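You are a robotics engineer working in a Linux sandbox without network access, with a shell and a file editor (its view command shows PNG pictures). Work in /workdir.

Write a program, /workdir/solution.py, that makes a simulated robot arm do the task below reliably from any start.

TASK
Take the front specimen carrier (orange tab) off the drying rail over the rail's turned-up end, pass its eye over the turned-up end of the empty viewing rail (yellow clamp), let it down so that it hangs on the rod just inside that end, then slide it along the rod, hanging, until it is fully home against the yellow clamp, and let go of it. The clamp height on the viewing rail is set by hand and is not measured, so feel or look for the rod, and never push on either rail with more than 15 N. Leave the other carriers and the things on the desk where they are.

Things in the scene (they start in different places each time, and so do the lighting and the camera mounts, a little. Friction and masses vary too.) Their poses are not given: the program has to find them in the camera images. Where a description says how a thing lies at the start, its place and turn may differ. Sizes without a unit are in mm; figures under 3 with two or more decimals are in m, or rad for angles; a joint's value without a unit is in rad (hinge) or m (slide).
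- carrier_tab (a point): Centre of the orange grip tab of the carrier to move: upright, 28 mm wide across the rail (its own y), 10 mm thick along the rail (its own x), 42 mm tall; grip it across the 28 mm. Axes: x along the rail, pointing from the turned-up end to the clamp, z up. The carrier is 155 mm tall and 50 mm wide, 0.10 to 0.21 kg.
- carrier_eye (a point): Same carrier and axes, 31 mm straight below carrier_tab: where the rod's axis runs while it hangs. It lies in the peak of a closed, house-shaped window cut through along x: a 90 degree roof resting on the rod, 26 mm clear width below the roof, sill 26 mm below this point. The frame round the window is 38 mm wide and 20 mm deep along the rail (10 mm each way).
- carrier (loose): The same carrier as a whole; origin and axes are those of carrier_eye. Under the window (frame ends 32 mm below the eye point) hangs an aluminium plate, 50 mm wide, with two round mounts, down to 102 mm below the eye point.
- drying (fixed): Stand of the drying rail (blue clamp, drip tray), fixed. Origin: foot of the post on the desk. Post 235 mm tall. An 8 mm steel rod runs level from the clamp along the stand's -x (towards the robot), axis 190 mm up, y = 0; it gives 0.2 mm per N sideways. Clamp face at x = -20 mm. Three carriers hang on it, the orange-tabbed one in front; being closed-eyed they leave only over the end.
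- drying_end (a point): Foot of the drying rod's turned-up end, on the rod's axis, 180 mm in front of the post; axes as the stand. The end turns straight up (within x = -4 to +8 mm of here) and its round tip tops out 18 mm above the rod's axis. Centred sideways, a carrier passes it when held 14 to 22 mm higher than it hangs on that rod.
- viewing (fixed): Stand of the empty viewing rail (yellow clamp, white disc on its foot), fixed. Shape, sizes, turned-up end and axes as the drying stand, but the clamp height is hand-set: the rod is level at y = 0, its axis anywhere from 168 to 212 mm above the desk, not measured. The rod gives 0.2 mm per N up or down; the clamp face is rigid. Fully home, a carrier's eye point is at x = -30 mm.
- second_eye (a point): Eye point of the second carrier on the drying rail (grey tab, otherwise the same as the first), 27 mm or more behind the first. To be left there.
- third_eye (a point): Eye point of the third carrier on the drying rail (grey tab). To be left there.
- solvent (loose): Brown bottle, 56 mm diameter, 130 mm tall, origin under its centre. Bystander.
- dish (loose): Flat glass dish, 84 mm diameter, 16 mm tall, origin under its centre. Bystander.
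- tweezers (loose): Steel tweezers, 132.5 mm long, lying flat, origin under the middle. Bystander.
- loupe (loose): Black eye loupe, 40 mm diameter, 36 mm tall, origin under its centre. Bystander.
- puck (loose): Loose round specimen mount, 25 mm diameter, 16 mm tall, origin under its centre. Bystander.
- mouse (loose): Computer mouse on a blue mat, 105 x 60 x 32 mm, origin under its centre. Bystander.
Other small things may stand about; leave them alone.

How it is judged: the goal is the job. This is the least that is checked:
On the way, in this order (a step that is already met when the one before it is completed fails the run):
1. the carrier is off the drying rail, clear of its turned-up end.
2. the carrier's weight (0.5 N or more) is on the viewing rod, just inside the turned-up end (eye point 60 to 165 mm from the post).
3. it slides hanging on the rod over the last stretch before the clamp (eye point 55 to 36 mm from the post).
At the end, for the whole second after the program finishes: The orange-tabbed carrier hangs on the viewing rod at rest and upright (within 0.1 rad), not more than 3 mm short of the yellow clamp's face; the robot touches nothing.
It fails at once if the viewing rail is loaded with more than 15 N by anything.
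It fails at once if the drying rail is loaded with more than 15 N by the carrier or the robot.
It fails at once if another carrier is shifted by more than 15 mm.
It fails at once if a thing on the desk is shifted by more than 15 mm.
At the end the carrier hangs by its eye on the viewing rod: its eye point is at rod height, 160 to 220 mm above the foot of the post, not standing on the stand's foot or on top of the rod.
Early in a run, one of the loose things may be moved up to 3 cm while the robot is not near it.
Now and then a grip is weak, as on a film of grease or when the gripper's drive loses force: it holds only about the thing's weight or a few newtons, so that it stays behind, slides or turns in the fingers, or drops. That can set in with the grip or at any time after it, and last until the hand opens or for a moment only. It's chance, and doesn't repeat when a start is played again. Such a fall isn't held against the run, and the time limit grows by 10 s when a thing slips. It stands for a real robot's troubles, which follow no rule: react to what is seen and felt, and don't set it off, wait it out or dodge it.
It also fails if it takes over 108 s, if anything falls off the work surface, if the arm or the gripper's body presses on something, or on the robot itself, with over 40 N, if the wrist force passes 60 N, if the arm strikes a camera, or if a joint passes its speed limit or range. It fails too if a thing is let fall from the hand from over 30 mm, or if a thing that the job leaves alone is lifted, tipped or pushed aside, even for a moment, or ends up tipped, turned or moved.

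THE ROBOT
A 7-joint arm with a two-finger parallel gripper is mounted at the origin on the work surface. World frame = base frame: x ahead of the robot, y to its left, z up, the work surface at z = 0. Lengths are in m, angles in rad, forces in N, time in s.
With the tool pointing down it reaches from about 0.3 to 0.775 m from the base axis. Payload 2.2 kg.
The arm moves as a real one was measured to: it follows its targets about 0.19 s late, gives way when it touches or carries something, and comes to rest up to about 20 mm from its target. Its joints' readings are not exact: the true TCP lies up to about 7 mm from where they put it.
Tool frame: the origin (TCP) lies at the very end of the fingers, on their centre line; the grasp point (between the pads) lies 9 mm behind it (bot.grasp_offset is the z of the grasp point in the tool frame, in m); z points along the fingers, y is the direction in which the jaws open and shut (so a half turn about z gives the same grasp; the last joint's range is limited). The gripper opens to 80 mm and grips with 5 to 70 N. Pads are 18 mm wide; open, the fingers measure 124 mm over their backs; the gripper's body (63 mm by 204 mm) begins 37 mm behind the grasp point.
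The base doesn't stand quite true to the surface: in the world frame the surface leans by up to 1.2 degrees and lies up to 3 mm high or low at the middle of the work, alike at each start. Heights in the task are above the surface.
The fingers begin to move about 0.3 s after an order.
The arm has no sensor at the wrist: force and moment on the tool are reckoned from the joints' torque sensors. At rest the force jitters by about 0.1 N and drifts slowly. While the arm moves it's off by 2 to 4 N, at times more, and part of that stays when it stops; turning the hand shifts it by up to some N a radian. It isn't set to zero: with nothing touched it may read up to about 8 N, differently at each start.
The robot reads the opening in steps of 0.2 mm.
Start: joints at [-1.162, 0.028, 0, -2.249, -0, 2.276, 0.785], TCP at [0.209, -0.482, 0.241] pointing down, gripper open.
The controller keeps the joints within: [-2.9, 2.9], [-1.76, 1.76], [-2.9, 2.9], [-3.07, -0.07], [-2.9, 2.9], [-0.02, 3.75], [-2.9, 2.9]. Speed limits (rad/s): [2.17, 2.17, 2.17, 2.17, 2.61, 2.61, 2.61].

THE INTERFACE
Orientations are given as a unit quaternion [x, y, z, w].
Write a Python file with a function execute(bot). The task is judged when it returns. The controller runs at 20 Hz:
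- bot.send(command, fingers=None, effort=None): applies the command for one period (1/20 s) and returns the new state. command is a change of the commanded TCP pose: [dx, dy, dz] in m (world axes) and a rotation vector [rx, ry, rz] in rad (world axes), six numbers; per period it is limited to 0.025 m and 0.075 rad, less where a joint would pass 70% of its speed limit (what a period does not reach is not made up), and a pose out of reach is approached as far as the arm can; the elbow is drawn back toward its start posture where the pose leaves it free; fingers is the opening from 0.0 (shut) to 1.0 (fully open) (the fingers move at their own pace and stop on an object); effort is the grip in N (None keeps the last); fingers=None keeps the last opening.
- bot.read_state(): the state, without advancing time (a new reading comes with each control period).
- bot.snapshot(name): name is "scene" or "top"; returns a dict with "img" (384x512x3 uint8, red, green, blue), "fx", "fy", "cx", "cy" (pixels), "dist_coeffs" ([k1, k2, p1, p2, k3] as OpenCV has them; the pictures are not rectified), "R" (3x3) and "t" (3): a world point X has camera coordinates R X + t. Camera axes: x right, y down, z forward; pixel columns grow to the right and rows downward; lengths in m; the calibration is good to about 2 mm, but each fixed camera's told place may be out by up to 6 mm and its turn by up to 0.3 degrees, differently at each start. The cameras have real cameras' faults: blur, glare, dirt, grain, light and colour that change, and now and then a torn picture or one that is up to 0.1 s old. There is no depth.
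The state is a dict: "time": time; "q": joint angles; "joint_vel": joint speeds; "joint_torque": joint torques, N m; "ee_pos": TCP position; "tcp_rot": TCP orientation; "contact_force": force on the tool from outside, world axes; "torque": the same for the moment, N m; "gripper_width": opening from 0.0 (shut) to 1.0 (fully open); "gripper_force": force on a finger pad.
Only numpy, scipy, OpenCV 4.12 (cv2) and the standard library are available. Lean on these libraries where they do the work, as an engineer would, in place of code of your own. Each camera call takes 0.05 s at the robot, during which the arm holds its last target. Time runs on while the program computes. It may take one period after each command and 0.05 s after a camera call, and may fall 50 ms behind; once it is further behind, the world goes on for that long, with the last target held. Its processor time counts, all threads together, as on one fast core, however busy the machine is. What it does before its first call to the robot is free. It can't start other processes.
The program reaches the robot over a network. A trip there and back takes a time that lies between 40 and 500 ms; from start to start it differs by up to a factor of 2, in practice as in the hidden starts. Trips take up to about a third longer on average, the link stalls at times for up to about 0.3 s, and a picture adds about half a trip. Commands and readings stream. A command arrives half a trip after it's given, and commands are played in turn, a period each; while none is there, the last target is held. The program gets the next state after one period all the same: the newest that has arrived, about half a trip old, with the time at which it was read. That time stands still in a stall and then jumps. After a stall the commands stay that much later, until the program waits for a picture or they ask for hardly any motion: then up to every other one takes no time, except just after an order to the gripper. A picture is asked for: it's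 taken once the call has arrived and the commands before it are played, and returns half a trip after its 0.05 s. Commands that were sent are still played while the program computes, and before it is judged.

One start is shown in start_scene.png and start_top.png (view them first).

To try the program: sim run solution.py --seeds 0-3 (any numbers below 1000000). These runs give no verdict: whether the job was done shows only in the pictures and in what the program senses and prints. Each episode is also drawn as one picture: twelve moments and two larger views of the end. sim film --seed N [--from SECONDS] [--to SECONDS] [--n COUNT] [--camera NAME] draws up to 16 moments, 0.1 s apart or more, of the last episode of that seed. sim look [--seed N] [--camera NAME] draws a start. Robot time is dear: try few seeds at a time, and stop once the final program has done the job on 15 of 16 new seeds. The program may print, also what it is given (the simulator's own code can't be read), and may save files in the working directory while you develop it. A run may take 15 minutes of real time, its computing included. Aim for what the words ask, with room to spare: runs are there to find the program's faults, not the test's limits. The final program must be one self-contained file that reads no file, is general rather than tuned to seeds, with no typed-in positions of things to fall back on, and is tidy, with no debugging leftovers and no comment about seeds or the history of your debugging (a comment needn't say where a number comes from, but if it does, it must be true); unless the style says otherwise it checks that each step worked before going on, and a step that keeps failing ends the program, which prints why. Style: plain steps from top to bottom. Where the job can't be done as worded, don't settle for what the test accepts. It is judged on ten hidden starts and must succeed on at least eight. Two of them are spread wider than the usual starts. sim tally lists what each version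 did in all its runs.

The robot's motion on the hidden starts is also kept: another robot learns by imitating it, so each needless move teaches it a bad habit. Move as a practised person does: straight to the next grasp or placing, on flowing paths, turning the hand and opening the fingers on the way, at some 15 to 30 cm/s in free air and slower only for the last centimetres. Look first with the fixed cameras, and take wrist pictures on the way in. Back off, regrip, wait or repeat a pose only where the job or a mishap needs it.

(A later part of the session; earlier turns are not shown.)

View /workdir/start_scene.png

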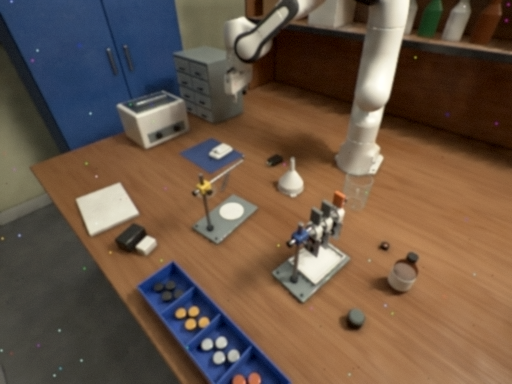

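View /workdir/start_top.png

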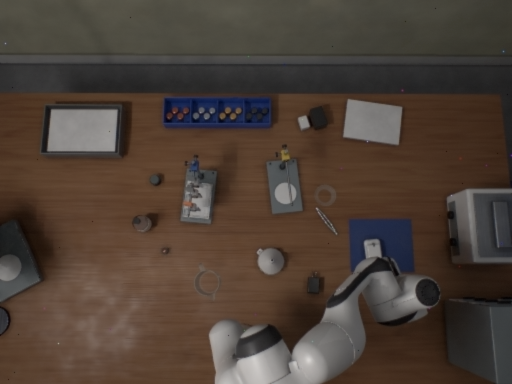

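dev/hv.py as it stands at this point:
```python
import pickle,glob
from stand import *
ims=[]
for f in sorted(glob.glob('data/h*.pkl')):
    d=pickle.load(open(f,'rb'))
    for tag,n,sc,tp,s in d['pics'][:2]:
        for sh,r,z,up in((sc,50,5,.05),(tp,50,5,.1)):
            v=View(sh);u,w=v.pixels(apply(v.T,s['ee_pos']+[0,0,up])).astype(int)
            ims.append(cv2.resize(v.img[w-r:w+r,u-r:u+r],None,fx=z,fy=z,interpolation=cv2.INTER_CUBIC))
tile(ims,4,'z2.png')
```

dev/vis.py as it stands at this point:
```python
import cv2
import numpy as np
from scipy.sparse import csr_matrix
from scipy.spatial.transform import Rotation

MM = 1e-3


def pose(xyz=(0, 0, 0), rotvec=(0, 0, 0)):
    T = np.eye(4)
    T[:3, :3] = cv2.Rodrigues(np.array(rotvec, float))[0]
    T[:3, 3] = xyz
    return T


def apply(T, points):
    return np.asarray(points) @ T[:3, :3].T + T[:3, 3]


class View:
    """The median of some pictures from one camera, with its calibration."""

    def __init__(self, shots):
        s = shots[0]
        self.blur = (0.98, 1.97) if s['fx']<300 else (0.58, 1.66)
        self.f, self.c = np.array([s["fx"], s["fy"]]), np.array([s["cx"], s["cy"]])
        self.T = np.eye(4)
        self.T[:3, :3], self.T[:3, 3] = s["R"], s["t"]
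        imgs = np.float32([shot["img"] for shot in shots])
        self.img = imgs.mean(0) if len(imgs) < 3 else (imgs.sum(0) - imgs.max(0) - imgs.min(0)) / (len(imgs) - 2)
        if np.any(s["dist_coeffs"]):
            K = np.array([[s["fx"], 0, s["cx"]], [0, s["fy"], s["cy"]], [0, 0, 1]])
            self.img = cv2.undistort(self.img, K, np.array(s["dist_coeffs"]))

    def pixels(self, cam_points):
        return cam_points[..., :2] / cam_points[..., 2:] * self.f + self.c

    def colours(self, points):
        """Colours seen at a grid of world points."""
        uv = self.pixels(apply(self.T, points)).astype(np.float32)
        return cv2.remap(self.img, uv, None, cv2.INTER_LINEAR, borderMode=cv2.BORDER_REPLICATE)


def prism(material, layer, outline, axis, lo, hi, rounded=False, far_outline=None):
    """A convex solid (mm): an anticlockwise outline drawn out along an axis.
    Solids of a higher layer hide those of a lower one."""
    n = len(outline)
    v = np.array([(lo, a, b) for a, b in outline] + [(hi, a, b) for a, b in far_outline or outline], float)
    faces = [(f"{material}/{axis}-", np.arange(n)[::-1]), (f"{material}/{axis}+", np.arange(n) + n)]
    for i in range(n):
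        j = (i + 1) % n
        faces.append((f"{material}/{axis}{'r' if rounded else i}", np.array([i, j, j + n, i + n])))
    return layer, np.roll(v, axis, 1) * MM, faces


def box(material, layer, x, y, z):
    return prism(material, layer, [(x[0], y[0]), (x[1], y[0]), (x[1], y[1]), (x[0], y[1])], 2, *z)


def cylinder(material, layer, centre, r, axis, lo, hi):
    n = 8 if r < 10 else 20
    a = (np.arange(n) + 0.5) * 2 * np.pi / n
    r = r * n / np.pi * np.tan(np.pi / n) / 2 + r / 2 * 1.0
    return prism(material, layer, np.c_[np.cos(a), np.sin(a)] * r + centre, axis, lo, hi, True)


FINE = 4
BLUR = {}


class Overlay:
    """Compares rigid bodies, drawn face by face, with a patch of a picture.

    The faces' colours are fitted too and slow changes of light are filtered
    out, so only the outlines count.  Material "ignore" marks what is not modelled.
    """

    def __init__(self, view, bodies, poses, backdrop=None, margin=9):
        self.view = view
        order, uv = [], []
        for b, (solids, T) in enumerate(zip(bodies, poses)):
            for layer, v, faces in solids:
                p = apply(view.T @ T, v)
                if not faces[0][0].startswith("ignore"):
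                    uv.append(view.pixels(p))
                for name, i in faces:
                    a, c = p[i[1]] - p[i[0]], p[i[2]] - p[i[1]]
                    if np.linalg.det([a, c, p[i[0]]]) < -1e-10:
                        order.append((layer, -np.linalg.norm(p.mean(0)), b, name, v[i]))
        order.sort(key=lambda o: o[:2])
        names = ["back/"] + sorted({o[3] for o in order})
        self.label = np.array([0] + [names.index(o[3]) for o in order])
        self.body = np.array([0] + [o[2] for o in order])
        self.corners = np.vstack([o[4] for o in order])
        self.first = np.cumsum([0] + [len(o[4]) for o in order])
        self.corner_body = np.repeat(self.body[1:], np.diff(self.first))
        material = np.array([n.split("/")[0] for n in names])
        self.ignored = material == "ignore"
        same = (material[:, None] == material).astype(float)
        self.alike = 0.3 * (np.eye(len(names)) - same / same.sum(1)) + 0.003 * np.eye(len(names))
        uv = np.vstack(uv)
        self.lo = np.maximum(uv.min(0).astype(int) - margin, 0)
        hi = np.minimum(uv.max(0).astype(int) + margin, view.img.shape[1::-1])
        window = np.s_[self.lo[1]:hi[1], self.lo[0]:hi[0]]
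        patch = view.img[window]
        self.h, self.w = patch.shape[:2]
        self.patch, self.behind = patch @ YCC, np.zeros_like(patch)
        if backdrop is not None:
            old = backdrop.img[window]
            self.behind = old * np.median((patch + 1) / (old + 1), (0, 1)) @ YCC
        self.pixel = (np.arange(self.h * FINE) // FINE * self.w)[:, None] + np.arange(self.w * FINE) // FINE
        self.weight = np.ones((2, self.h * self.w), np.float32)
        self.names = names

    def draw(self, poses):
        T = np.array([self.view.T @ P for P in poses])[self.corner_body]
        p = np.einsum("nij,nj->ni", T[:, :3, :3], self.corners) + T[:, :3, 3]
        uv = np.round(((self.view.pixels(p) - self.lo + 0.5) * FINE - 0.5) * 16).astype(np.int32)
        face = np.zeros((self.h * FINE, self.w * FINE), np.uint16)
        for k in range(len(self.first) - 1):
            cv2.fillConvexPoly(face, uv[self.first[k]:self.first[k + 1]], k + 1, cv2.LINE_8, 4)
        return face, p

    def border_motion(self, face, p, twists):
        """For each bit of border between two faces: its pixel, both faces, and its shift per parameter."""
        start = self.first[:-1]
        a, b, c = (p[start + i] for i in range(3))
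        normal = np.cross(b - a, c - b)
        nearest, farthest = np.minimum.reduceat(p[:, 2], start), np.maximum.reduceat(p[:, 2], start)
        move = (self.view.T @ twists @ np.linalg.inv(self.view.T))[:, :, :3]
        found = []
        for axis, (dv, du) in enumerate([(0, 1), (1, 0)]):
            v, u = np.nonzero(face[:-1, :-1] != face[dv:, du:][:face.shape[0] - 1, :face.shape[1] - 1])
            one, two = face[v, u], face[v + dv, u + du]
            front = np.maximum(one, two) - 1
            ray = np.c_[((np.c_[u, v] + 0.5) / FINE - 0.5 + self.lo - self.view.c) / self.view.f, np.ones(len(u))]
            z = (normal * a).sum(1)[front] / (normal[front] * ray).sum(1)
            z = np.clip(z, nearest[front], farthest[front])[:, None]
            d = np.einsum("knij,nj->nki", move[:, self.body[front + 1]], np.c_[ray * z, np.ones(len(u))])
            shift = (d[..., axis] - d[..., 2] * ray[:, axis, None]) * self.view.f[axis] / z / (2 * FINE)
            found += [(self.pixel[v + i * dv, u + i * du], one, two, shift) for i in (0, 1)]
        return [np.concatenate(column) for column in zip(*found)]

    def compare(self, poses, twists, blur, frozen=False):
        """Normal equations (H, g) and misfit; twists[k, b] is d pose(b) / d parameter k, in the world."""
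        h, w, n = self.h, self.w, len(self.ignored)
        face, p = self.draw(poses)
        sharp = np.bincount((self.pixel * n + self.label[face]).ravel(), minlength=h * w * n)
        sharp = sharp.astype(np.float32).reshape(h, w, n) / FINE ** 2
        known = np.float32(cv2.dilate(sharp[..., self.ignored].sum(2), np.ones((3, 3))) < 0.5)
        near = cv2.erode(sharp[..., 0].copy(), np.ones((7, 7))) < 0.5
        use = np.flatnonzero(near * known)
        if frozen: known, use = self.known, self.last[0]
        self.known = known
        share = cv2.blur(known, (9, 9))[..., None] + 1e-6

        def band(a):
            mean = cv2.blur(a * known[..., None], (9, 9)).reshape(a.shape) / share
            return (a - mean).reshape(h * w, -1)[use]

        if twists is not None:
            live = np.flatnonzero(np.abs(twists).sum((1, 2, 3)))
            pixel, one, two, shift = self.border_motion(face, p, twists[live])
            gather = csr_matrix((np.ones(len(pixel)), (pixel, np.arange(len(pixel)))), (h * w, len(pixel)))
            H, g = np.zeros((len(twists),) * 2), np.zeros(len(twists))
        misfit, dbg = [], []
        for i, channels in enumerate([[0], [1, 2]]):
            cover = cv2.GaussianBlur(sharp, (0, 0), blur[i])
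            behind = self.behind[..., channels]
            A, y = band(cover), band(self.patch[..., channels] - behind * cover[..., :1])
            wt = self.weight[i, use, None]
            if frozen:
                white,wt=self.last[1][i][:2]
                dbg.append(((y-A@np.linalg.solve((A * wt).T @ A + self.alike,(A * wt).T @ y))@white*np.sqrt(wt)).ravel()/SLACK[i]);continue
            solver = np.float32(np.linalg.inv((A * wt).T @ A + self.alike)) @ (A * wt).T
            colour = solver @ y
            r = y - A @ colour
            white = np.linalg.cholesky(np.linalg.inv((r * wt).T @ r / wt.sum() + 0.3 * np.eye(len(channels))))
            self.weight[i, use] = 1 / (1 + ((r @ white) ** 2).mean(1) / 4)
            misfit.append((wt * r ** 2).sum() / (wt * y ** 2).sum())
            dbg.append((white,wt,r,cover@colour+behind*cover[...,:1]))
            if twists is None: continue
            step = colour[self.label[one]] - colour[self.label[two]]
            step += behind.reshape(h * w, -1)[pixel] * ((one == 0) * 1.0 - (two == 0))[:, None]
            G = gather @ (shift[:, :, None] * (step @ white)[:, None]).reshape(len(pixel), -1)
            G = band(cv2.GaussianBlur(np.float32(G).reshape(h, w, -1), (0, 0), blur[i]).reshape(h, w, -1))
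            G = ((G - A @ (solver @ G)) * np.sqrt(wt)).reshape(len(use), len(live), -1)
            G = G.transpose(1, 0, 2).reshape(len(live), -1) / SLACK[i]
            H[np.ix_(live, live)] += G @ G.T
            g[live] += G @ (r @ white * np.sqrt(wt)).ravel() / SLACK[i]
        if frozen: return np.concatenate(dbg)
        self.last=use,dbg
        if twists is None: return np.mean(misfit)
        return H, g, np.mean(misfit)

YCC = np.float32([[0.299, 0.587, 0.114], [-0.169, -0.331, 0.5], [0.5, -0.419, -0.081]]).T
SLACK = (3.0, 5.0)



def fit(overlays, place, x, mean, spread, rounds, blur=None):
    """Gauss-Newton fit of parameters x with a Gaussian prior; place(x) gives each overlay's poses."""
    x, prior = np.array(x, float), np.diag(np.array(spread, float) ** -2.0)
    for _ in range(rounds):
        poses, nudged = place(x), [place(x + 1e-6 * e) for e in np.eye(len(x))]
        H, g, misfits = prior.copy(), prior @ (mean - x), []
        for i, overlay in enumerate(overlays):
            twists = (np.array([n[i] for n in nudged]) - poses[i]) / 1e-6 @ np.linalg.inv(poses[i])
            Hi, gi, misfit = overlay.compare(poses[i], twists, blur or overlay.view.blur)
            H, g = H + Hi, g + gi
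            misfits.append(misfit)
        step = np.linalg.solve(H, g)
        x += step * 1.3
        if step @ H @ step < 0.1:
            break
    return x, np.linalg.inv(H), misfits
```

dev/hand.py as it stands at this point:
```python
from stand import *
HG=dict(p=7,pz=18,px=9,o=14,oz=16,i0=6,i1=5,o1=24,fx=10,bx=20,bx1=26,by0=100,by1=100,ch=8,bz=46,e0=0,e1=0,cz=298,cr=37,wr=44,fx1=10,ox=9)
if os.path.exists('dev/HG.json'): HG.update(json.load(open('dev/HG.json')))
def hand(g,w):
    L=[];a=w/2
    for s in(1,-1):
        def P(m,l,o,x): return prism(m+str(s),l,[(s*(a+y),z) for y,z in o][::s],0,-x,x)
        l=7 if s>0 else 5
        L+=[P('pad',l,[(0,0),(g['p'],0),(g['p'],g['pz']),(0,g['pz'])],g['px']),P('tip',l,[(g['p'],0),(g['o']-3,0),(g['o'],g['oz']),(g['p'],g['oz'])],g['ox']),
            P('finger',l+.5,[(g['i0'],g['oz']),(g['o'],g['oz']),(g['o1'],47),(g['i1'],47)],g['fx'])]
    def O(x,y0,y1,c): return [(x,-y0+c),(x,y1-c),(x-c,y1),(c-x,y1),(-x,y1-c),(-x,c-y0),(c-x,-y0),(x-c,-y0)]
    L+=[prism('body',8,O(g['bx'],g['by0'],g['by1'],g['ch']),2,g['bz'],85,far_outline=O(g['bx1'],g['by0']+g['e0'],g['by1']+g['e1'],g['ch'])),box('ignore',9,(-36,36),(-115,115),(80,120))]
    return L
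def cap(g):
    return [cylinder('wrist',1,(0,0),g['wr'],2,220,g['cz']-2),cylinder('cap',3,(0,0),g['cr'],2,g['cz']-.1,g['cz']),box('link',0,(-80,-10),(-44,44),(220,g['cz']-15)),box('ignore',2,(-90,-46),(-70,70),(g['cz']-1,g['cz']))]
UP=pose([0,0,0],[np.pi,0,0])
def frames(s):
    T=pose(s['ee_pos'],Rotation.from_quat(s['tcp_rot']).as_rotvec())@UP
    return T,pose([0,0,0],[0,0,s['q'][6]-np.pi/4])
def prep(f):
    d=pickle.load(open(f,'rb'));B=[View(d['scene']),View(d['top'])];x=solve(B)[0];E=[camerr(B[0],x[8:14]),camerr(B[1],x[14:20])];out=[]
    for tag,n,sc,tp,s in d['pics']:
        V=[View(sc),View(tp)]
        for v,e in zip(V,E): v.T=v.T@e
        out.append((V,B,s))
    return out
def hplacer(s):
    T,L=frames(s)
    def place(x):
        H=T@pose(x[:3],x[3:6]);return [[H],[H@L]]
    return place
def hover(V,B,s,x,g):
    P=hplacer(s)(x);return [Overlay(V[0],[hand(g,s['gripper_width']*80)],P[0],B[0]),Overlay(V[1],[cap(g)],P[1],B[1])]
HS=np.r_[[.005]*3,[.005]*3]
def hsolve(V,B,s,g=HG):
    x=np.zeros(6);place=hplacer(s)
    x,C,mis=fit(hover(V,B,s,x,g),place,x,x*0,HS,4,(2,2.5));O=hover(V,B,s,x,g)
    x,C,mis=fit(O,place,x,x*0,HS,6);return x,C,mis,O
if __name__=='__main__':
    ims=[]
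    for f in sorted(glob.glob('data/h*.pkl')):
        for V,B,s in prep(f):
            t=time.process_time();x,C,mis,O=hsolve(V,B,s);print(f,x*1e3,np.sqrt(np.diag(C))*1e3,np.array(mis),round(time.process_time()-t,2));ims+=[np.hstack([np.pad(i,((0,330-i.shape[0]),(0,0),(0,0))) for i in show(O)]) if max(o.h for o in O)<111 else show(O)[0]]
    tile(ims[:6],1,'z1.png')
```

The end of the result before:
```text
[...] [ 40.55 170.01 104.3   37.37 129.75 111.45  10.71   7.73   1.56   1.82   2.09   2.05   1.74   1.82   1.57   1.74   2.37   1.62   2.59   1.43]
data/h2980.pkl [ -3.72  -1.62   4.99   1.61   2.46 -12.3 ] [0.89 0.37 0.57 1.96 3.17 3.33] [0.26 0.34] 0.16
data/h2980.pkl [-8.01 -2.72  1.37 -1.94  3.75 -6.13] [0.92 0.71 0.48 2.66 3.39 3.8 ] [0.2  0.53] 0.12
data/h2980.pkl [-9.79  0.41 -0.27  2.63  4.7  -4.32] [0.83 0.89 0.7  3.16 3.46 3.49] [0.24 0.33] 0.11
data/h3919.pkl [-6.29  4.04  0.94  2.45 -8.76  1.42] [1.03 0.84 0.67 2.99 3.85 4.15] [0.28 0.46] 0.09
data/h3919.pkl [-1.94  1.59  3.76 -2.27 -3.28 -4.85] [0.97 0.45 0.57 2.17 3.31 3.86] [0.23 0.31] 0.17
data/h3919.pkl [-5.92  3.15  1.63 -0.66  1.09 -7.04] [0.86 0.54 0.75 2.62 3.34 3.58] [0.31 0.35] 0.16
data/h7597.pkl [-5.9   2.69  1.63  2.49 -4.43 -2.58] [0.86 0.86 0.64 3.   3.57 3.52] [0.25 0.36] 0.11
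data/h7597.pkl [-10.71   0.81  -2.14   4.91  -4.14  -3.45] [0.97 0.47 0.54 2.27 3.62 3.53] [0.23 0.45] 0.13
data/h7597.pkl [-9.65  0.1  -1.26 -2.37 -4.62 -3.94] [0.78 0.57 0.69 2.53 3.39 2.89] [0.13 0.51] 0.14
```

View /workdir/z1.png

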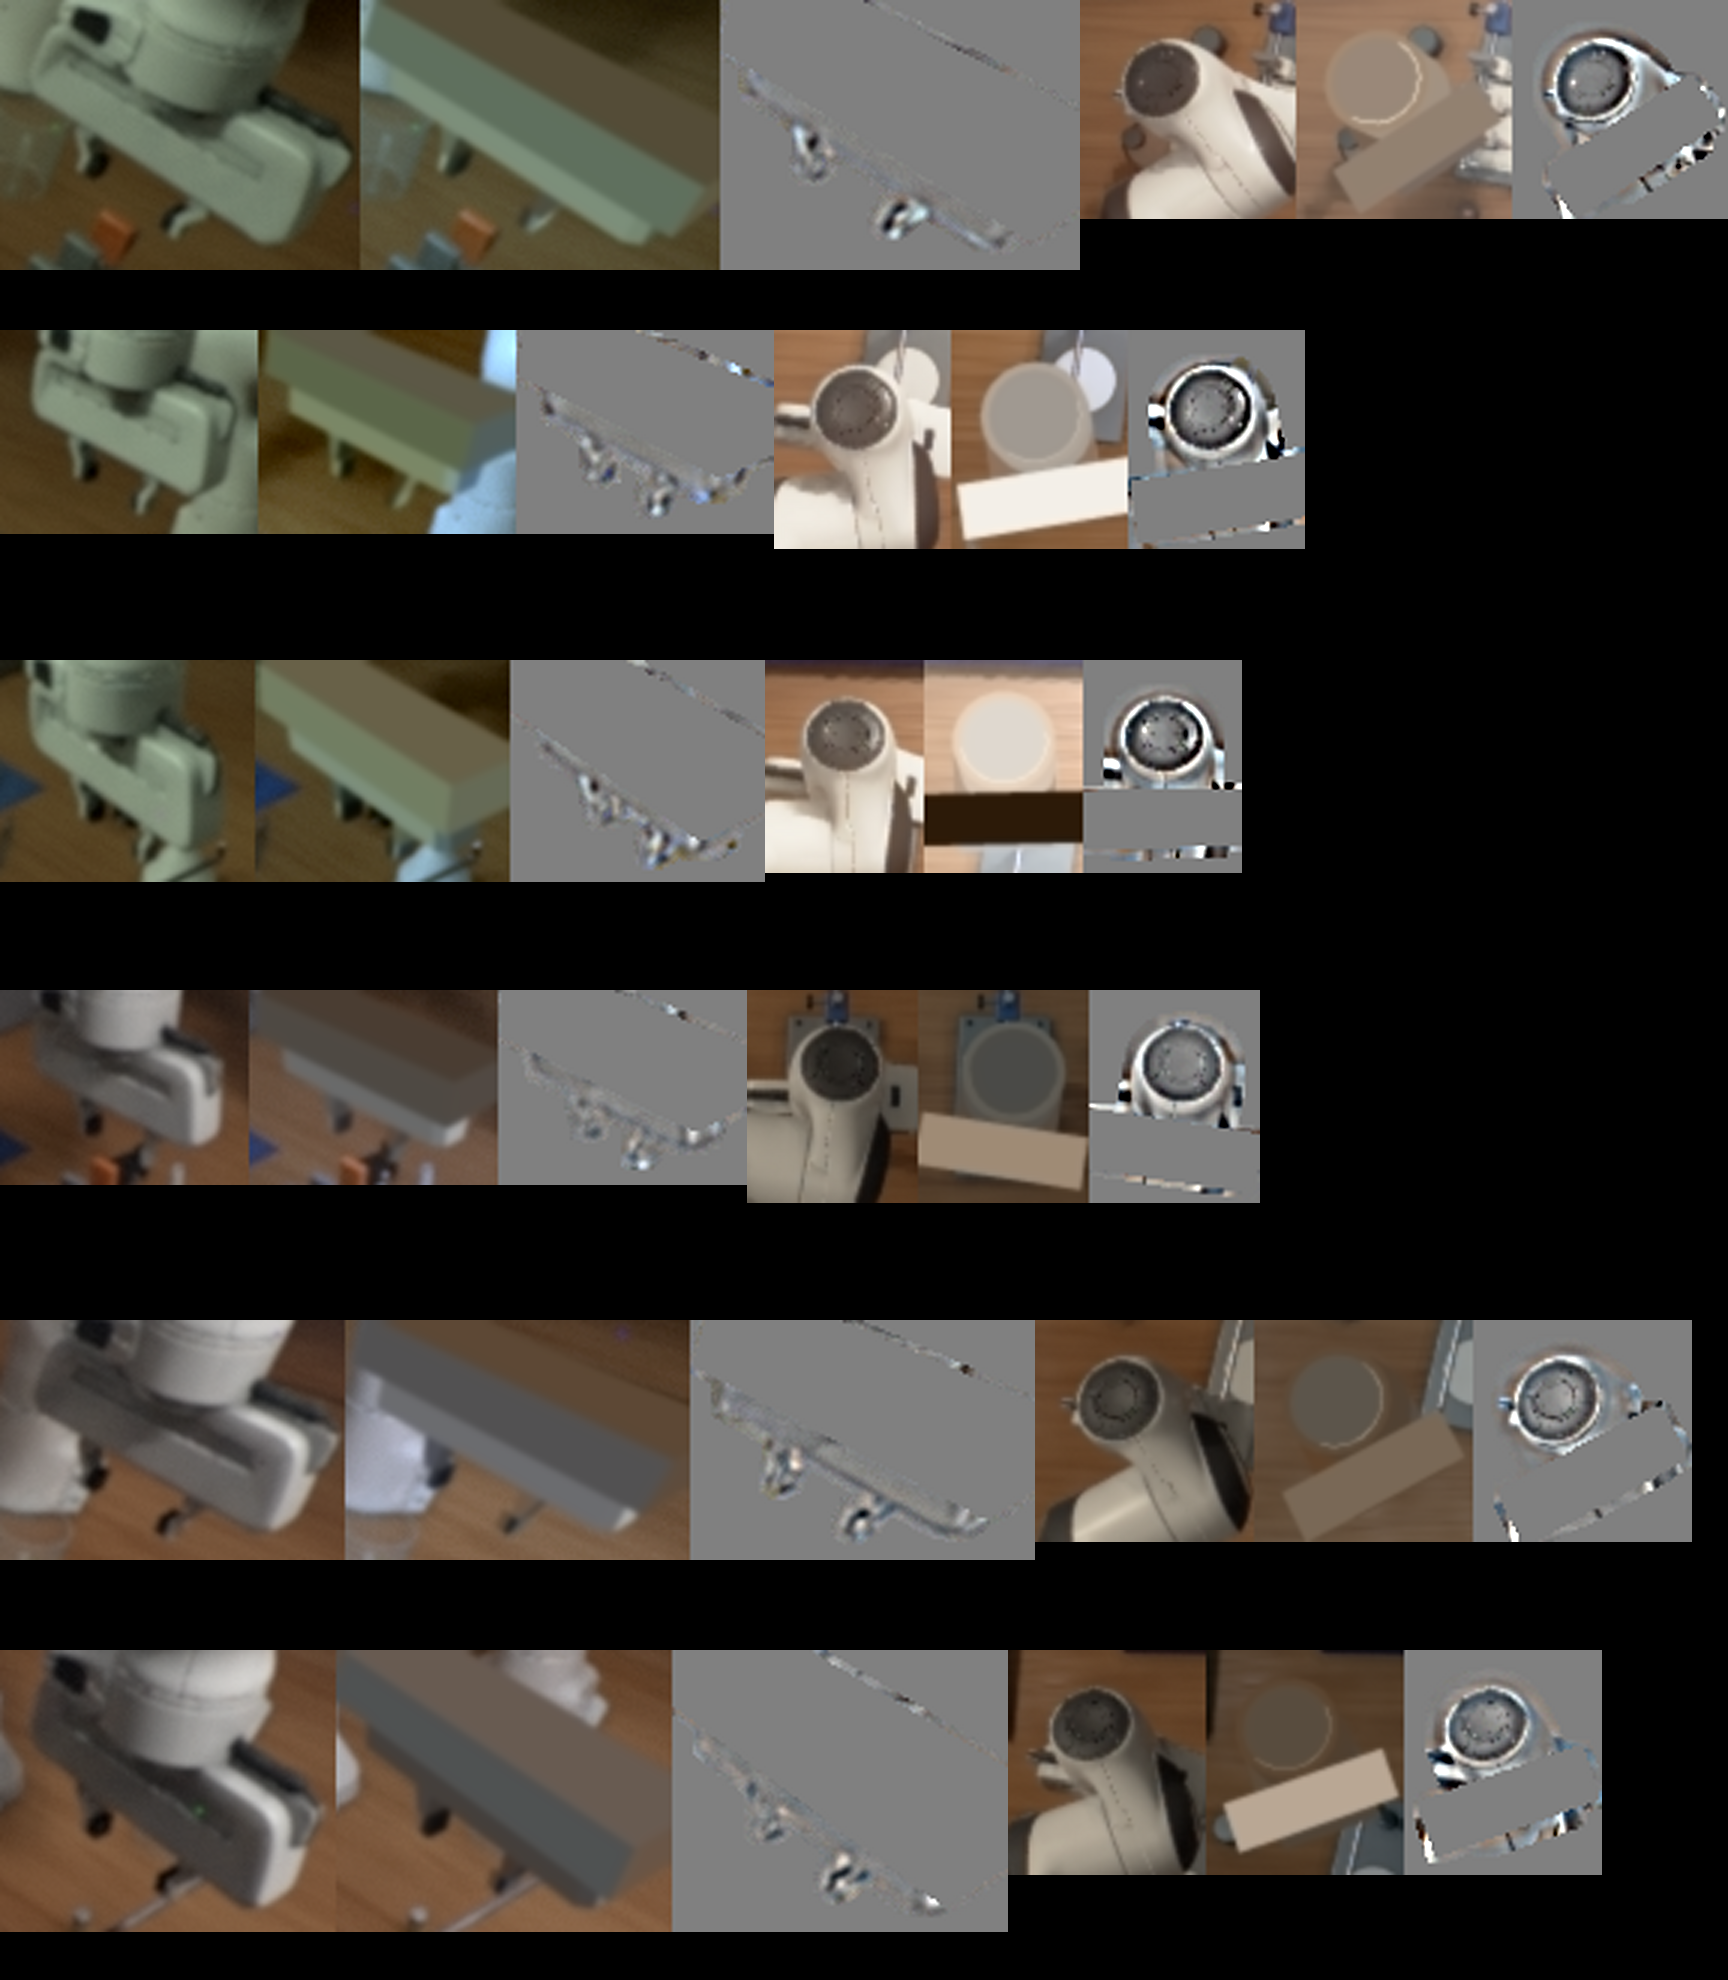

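```bash
cd /workdir; cat > dev/hv.py <<'E'
from hand import *
ims=[]
for f in sorted(glob.glob('data/h*.pkl')):
    for V,B,s in prep(f):
        v=V[0];T,_=frames(s);u,w=v.pixels(apply(v.T@T,[0,0,.02])).astype(int);z=11
        im=v.img[w-20:w+20,u-28:u+28];im=im*230/im.max((0,1));im=cv2.resize(im,None,fx=z,fy=z,interpolation=cv2.INTER_LANCZOS4).copy()
        for sg in(-1,1):
            a=s['gripper_width']*.04*sg
            p=(v.pixels(apply(v.T@T,[[-.009,a,0],[.009,a,0],[.009,a,.018],[-.009,a,.018]]))-[u-28,w-20]+.5)*z
            cv2.polylines(im,[p.astype(np.int32)],True,(255,0,0))
        ims.append(im)
tile(ims,3,'z2.png')
E
python3 dev/hv.py
```

View /workdir/z2.png

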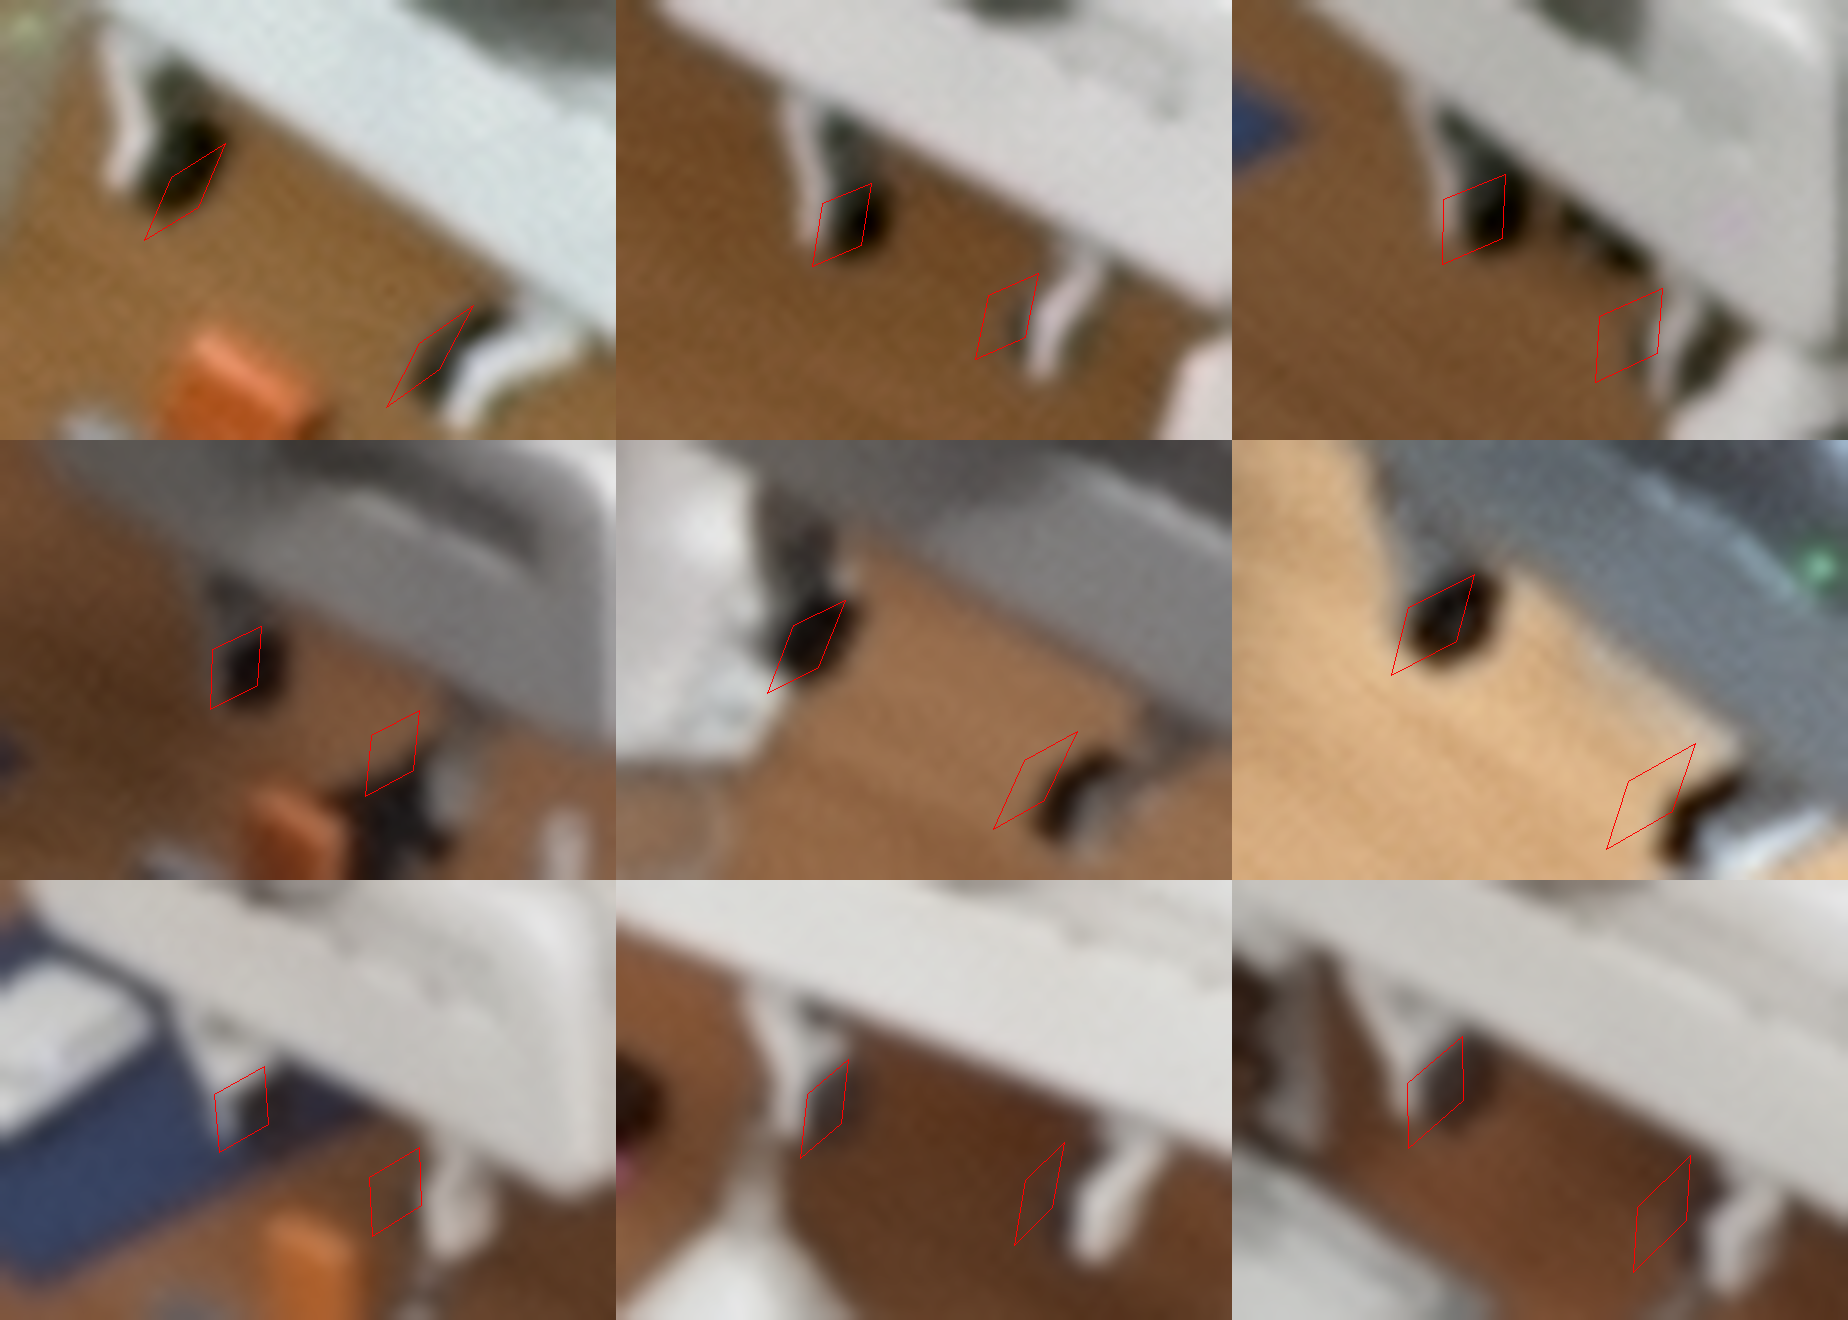

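```bash
cd /workdir; python3 - <<'E'
s=open('dev/vis.py').read()
a=s.index("    faces = [(f");b=s.index("def box(")
s=s[:a]+'''    v = np.roll(v, axis, 1) * MM
    loops = [np.arange(n)[::-1], np.arange(n) + n] + [np.array([i, (i + 1) % n, (i + 1) % n + n, i + n]) for i in range(n)]
    a, b, c = (v[[loop[k] for loop in loops]] for k in range(3))
    normals = np.cross(b - a, c - b)
    normals = np.round(normals / (np.linalg.norm(normals, axis=1, keepdims=True) + 1e-15) * 1.2).astype(int)
    names = [f"{material}/{'side' if rounded and i > 1 else m}" for i, m in enumerate(normals.tolist())]
    return layer, v, list(zip(names, loops))


'''+s[b:]
s=s.replace("self.behind = old * np.median((patch + 1) / (old + 1), (0, 1)) @ YCC","self.behind = old * np.median((view.img[::6, ::6] + 1) / (backdrop.img[::6, ::6] + 1), (0, 1)) @ YCC")
s=s.replace("near = cv2.erode(sharp[..., 0].copy(), np.ones((7, 7))) < 0.5","near = cv2.dilate(sharp[..., 1:][..., ~self.ignored[1:]].sum(2), np.ones((7, 7))) > 0.5")
a=s.index("    def compare(")
s=s[:a]+'''    def search(self, poses, radius):
        """The sideways shift (world) of all bodies, in whole pixels, that explains most of the patch."""
        h, w, n = self.h, self.w, len(self.ignored)
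        face, p = self.draw(poses)
        sharp = np.bincount((self.pixel * n + self.label[face]).ravel(), minlength=h * w * n)
        sharp = sharp.astype(np.float32).reshape(h, w, n) / FINE ** 2
        known = np.float32(cv2.dilate(sharp[..., self.ignored].sum(2), np.ones((3, 3))) < 0.5)
        near = cv2.dilate(sharp[..., 1:][..., ~self.ignored[1:]].sum(2), np.ones((7, 7))) > 0.5
        use = np.flatnonzero(near * known)
        share = cv2.blur(known, (9, 9))[..., None] + 1e-6

        def band(a):
            mean = cv2.blur(a * known[..., None], (9, 9)).reshape(a.shape) / share
            return (a - mean).reshape(h * w, -1)[use]

        shifts = [(u, v) for u in range(-radius, radius + 1) for v in range(-radius, radius + 1)]
        patch, behind = (np.dstack([np.roll(a[..., 0], (-v, -u), (0, 1)) for u, v in shifts]) for a in (self.patch, self.behind))
        cover = cv2.GaussianBlur(sharp, (0, 0), self.view.blur[0])
        A, y = band(cover), band(patch - behind * cover[..., :1])
        r = y - A @ np.linalg.solve(A.T @ A + self.alike, A.T @ y)
        explained = (band(patch - behind) ** 2).sum(0) - (r ** 2).sum(0)
        u, v = shifts[explained.argmax()] / self.view.f * p[:, 2].mean()
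        return self.view.T[:3, :3].T @ [u, v, 0]

'''+s[a:]
open('dev/vis.py','w').write(s)
s=open('dev/hand.py').read()
s=s.replace("m+str(s)","m").replace("cr=37,wr=44","cr=33,wr=38").replace("box('link',0,(-80,-10),(-44,44),(220,g['cz']-15)),box('ignore',2,(-90,-46),(-70,70),(g['cz']-1,g['cz']))","box('ignore',0,(-100,100),(-100,100),(200,210))").replace("2,220,g['cz']-2)","2,g['cz']-.2,g['cz']-.1)")
s=s.replace(",box('ignore',9,(-36,36),(-115,115),(80,120))",",box('ignore',9,(-36,36),(-115,115),(78,120))")
s=s.replace("[cylinder('wrist',1,(0,0),g['wr'],","[cylinder('wrist',1,(0,0),g['cr']+7,").replace("P[1],B[1])","P[1],None,12)")
s=s.replace("    x,C,mis=fit(hover(V,B,s,x,g),place,x,x*0,HS,4,(2,2.5));O=hover(V,B,s,x,g)\n","""    O=hover(V,B,s,x,g);P=place(x);d=O[0].search(P[0],5);e=O[1].search(P[1],4);T=P[0][0];ray=T[:3,3]-np.linalg.inv(V[0].T)[:3,3];ray/=np.linalg.norm(ray)
    d=d+ray*(ray[:2]@(e-d)[:2])/(ray[:2]@ray[:2]);x[:3]=T[:3,:3].T@d
""").replace("x,x*0,HS,6)","x,x*0,HS,8)")
open('dev/hand.py','w').write(s)
E
cat > dev/learnh.py <<'E'
from hand import *
import multiprocessing as mp,copy
cv2.setNumThreads(1)
R=[prep(f) for f in sorted(glob.glob('data/h*.pkl'))]
D=[(i,*p) for i,r in enumerate(R) for p in r];K=[k for k in HG if k not in('wr','fx1','bz')]
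def swap(o,n):
    c=copy.copy(n)
    for k in('lo','patch','behind','pixel','weight','h','w','known','last'): setattr(c,k,getattr(o,k))
    return c
def work(a):
    i,g=a;_,V,B,s=D[i];x,C,mis,O=hsolve(V,B,s,g);place=hplacer(s)
    for o,p in zip(O,place(x)): o.compare(p,None,o.view.blur)
    def res(x1,g1):
        N=O if g1 is g else [swap(o,n) for o,n in zip(O,hover(V,B,s,x,g1))]
        return np.concatenate([o.compare(p,None,o.view.blur,True) for o,p in zip(N,place(x1))])
    r=res(x,g);J=[]
    for k in K: J.append((res(x,{**g,k:g[k]+.8})-res(x,{**g,k:g[k]-.8}))/1.6)
    for k in range(6):
        d=.001 if k<3 else .004;e=np.eye(6)[k]*d;J.append((res(x+e,g)-res(x-e,g))/2/d)
    J=np.array(J);return J@J.T,-J@r,x,mis
n=len(K);N=len(D);g=dict(HG);g0=dict(HG);run=np.array([d[0] for d in D])
same=run[:,None]==run
Pr=np.linalg.inv(np.kron(same*1.,np.diag(np.r_[[.0035]*3,[.003]*3]**2))+np.kron(np.eye(N),np.diag(np.r_[[.0012]*3,[.0015]*3]**2)))
with mp.Pool(4) as pool:
  for it in range(int(sys.argv[1])):
    R=pool.map(work,[(i,g) for i in range(N)]);X=np.array([r[2] for r in R])
    H=np.zeros((n+6*N,)*2);b=np.zeros(len(H));w=np.array([1/30**2 if k=='cz' else 1/3**2 for k in K]);H[:n,:n]=np.diag(w);b[:n]=w*[(g0[k]-g[k]) for k in K]
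    for i,(h,gr,x,mis) in enumerate(R):
        ix=np.r_[:n,n+6*i:n+6*i+6];H[np.ix_(ix,ix)]+=h;b[ix]+=gr
    H[n:,n:]+=Pr;b[n:]-=Pr@X.ravel()
    s=np.linalg.solve(H,b)
    for j,k in enumerate(K): g[k]=round(g[k]+float(np.clip(1.2*s[j],-2,2) if k!='cz' else s[j]),2)
    print(np.mean([r[3] for r in R],0),X.mean(0)*1e3,g['cz'],flush=True)
print(g);json.dump(g,open('dev/HG.json','w'))
E
export OMP_NUM_THREADS=1 OPENBLAS_NUM_THREADS=1; python3 dev/learnh.py 12;python3 dev/hand.py
```

View /workdir/z1.png

```text
[0.26 0.4 ] [-6.01  3.4   2.47  6.79  5.38 -2.89] 297.93
[0.24 0.38] [-5.08  3.63  1.47  6.34  3.07 -4.3 ] 297.45
[0.22 0.37] [-5.18  3.56  0.97  5.75  4.05 -5.57] 296.6
[0.21 0.37] [-5.29  3.47  0.54  5.03  5.32 -6.6 ] 297.35
[0.2  0.38] [-5.52  3.43  0.18  4.71  5.79 -7.82] 297.06
[0.2  0.38] [-5.78  3.23 -0.14  4.12  6.39 -7.69] 297.18
[0.2  0.38] [-5.88  3.21 -0.36  4.02  6.79 -7.97] 296.79
[0.19 0.38] [-6.02  3.12 -0.38  3.53  7.93 -8.51] 297.06
[0.2  0.38] [-5.95  3.21 -0.43  3.95  7.52 -8.52] 297.15
[0.2  0.38] [-5.97  3.18 -0.35  4.    7.53 -9.02] 296.96
[0.2  0.38] [-5.85  3.25 -0.15  4.2   7.19 -9.  ] 296.77
[0.2  0.38] [-5.95  3.19 -0.39  3.84  7.49 -8.67] 296.97
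{'p': 7.92, 'pz': 15.24, 'px': 7.2, 'o': 16.75, 'oz': 16.21, 'i0': 7.65, 'i1': 17.15, 'o1': 31.05, 'fx': 8.45, 'bx': 16.37, 'bx1': 30.75, 'by0': 95.44, 'by1': 95.76, 'ch': 4.47, 'bz': 46, 'e0': 2.97, 'e1': 10.96, 'cz': 296.97, 'cr': 32.22, 'wr': 38, 'fx1': 10, 'ox': 7.09}
data/h2980.pkl [ -4.12  -0.53   2.    -0.55   7.5  -12.72] [0.79 0.31 0.51 1.93 2.87 3.06] [0.13 0.35] 0.12
data/h2980.pkl [-6.3   2.4   0.52  6.97 13.61 -7.68] [0.8  0.63 0.41 2.28 2.9  3.33] [0.14 0.48] 0.09
data/h2980.pkl [ -7.1    0.74  -1.18   3.24   8.83 -10.37] [0.68 0.75 0.57 2.71 2.93 3.1 ] [0.1  0.33] 0.09
data/h3919.pkl [-3.88  8.24  1.27  8.22  3.86 -0.68] [0.86 0.74 0.58 2.5  3.33 4.11] [0.18 0.26] 0.09
data/h3919.pkl [-5.01  3.68  0.74  2.18  7.12 -6.82] [0.91 0.43 0.55 2.13 3.16 3.68] [0.29 0.25] 0.12
data/h3919.pkl [ -8.09   3.83  -2.38   1.57  13.97 -10.37] [0.67 0.43 0.61 2.07 2.74 3.14] [0.3  0.24] 0.12
data/h7597.pkl [-5.97  3.99 -1.41  3.59  3.55 -8.05] [0.78 0.8  0.62 2.66 3.31 3.3 ] [0.29 0.33] 0.08
data/h7597.pkl [-5.48  3.62 -0.23  7.59  4.05 -7.21] [0.9  0.45 0.51 1.85 3.49 3.18] [0.2  0.39] 0.1
data/h7597.pkl [ -7.19   3.12  -2.07   4.45   5.07 -13.93] [0.79 0.57 0.79 2.49 3.41 2.85] [0.11 0.7 ] 0.1
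```

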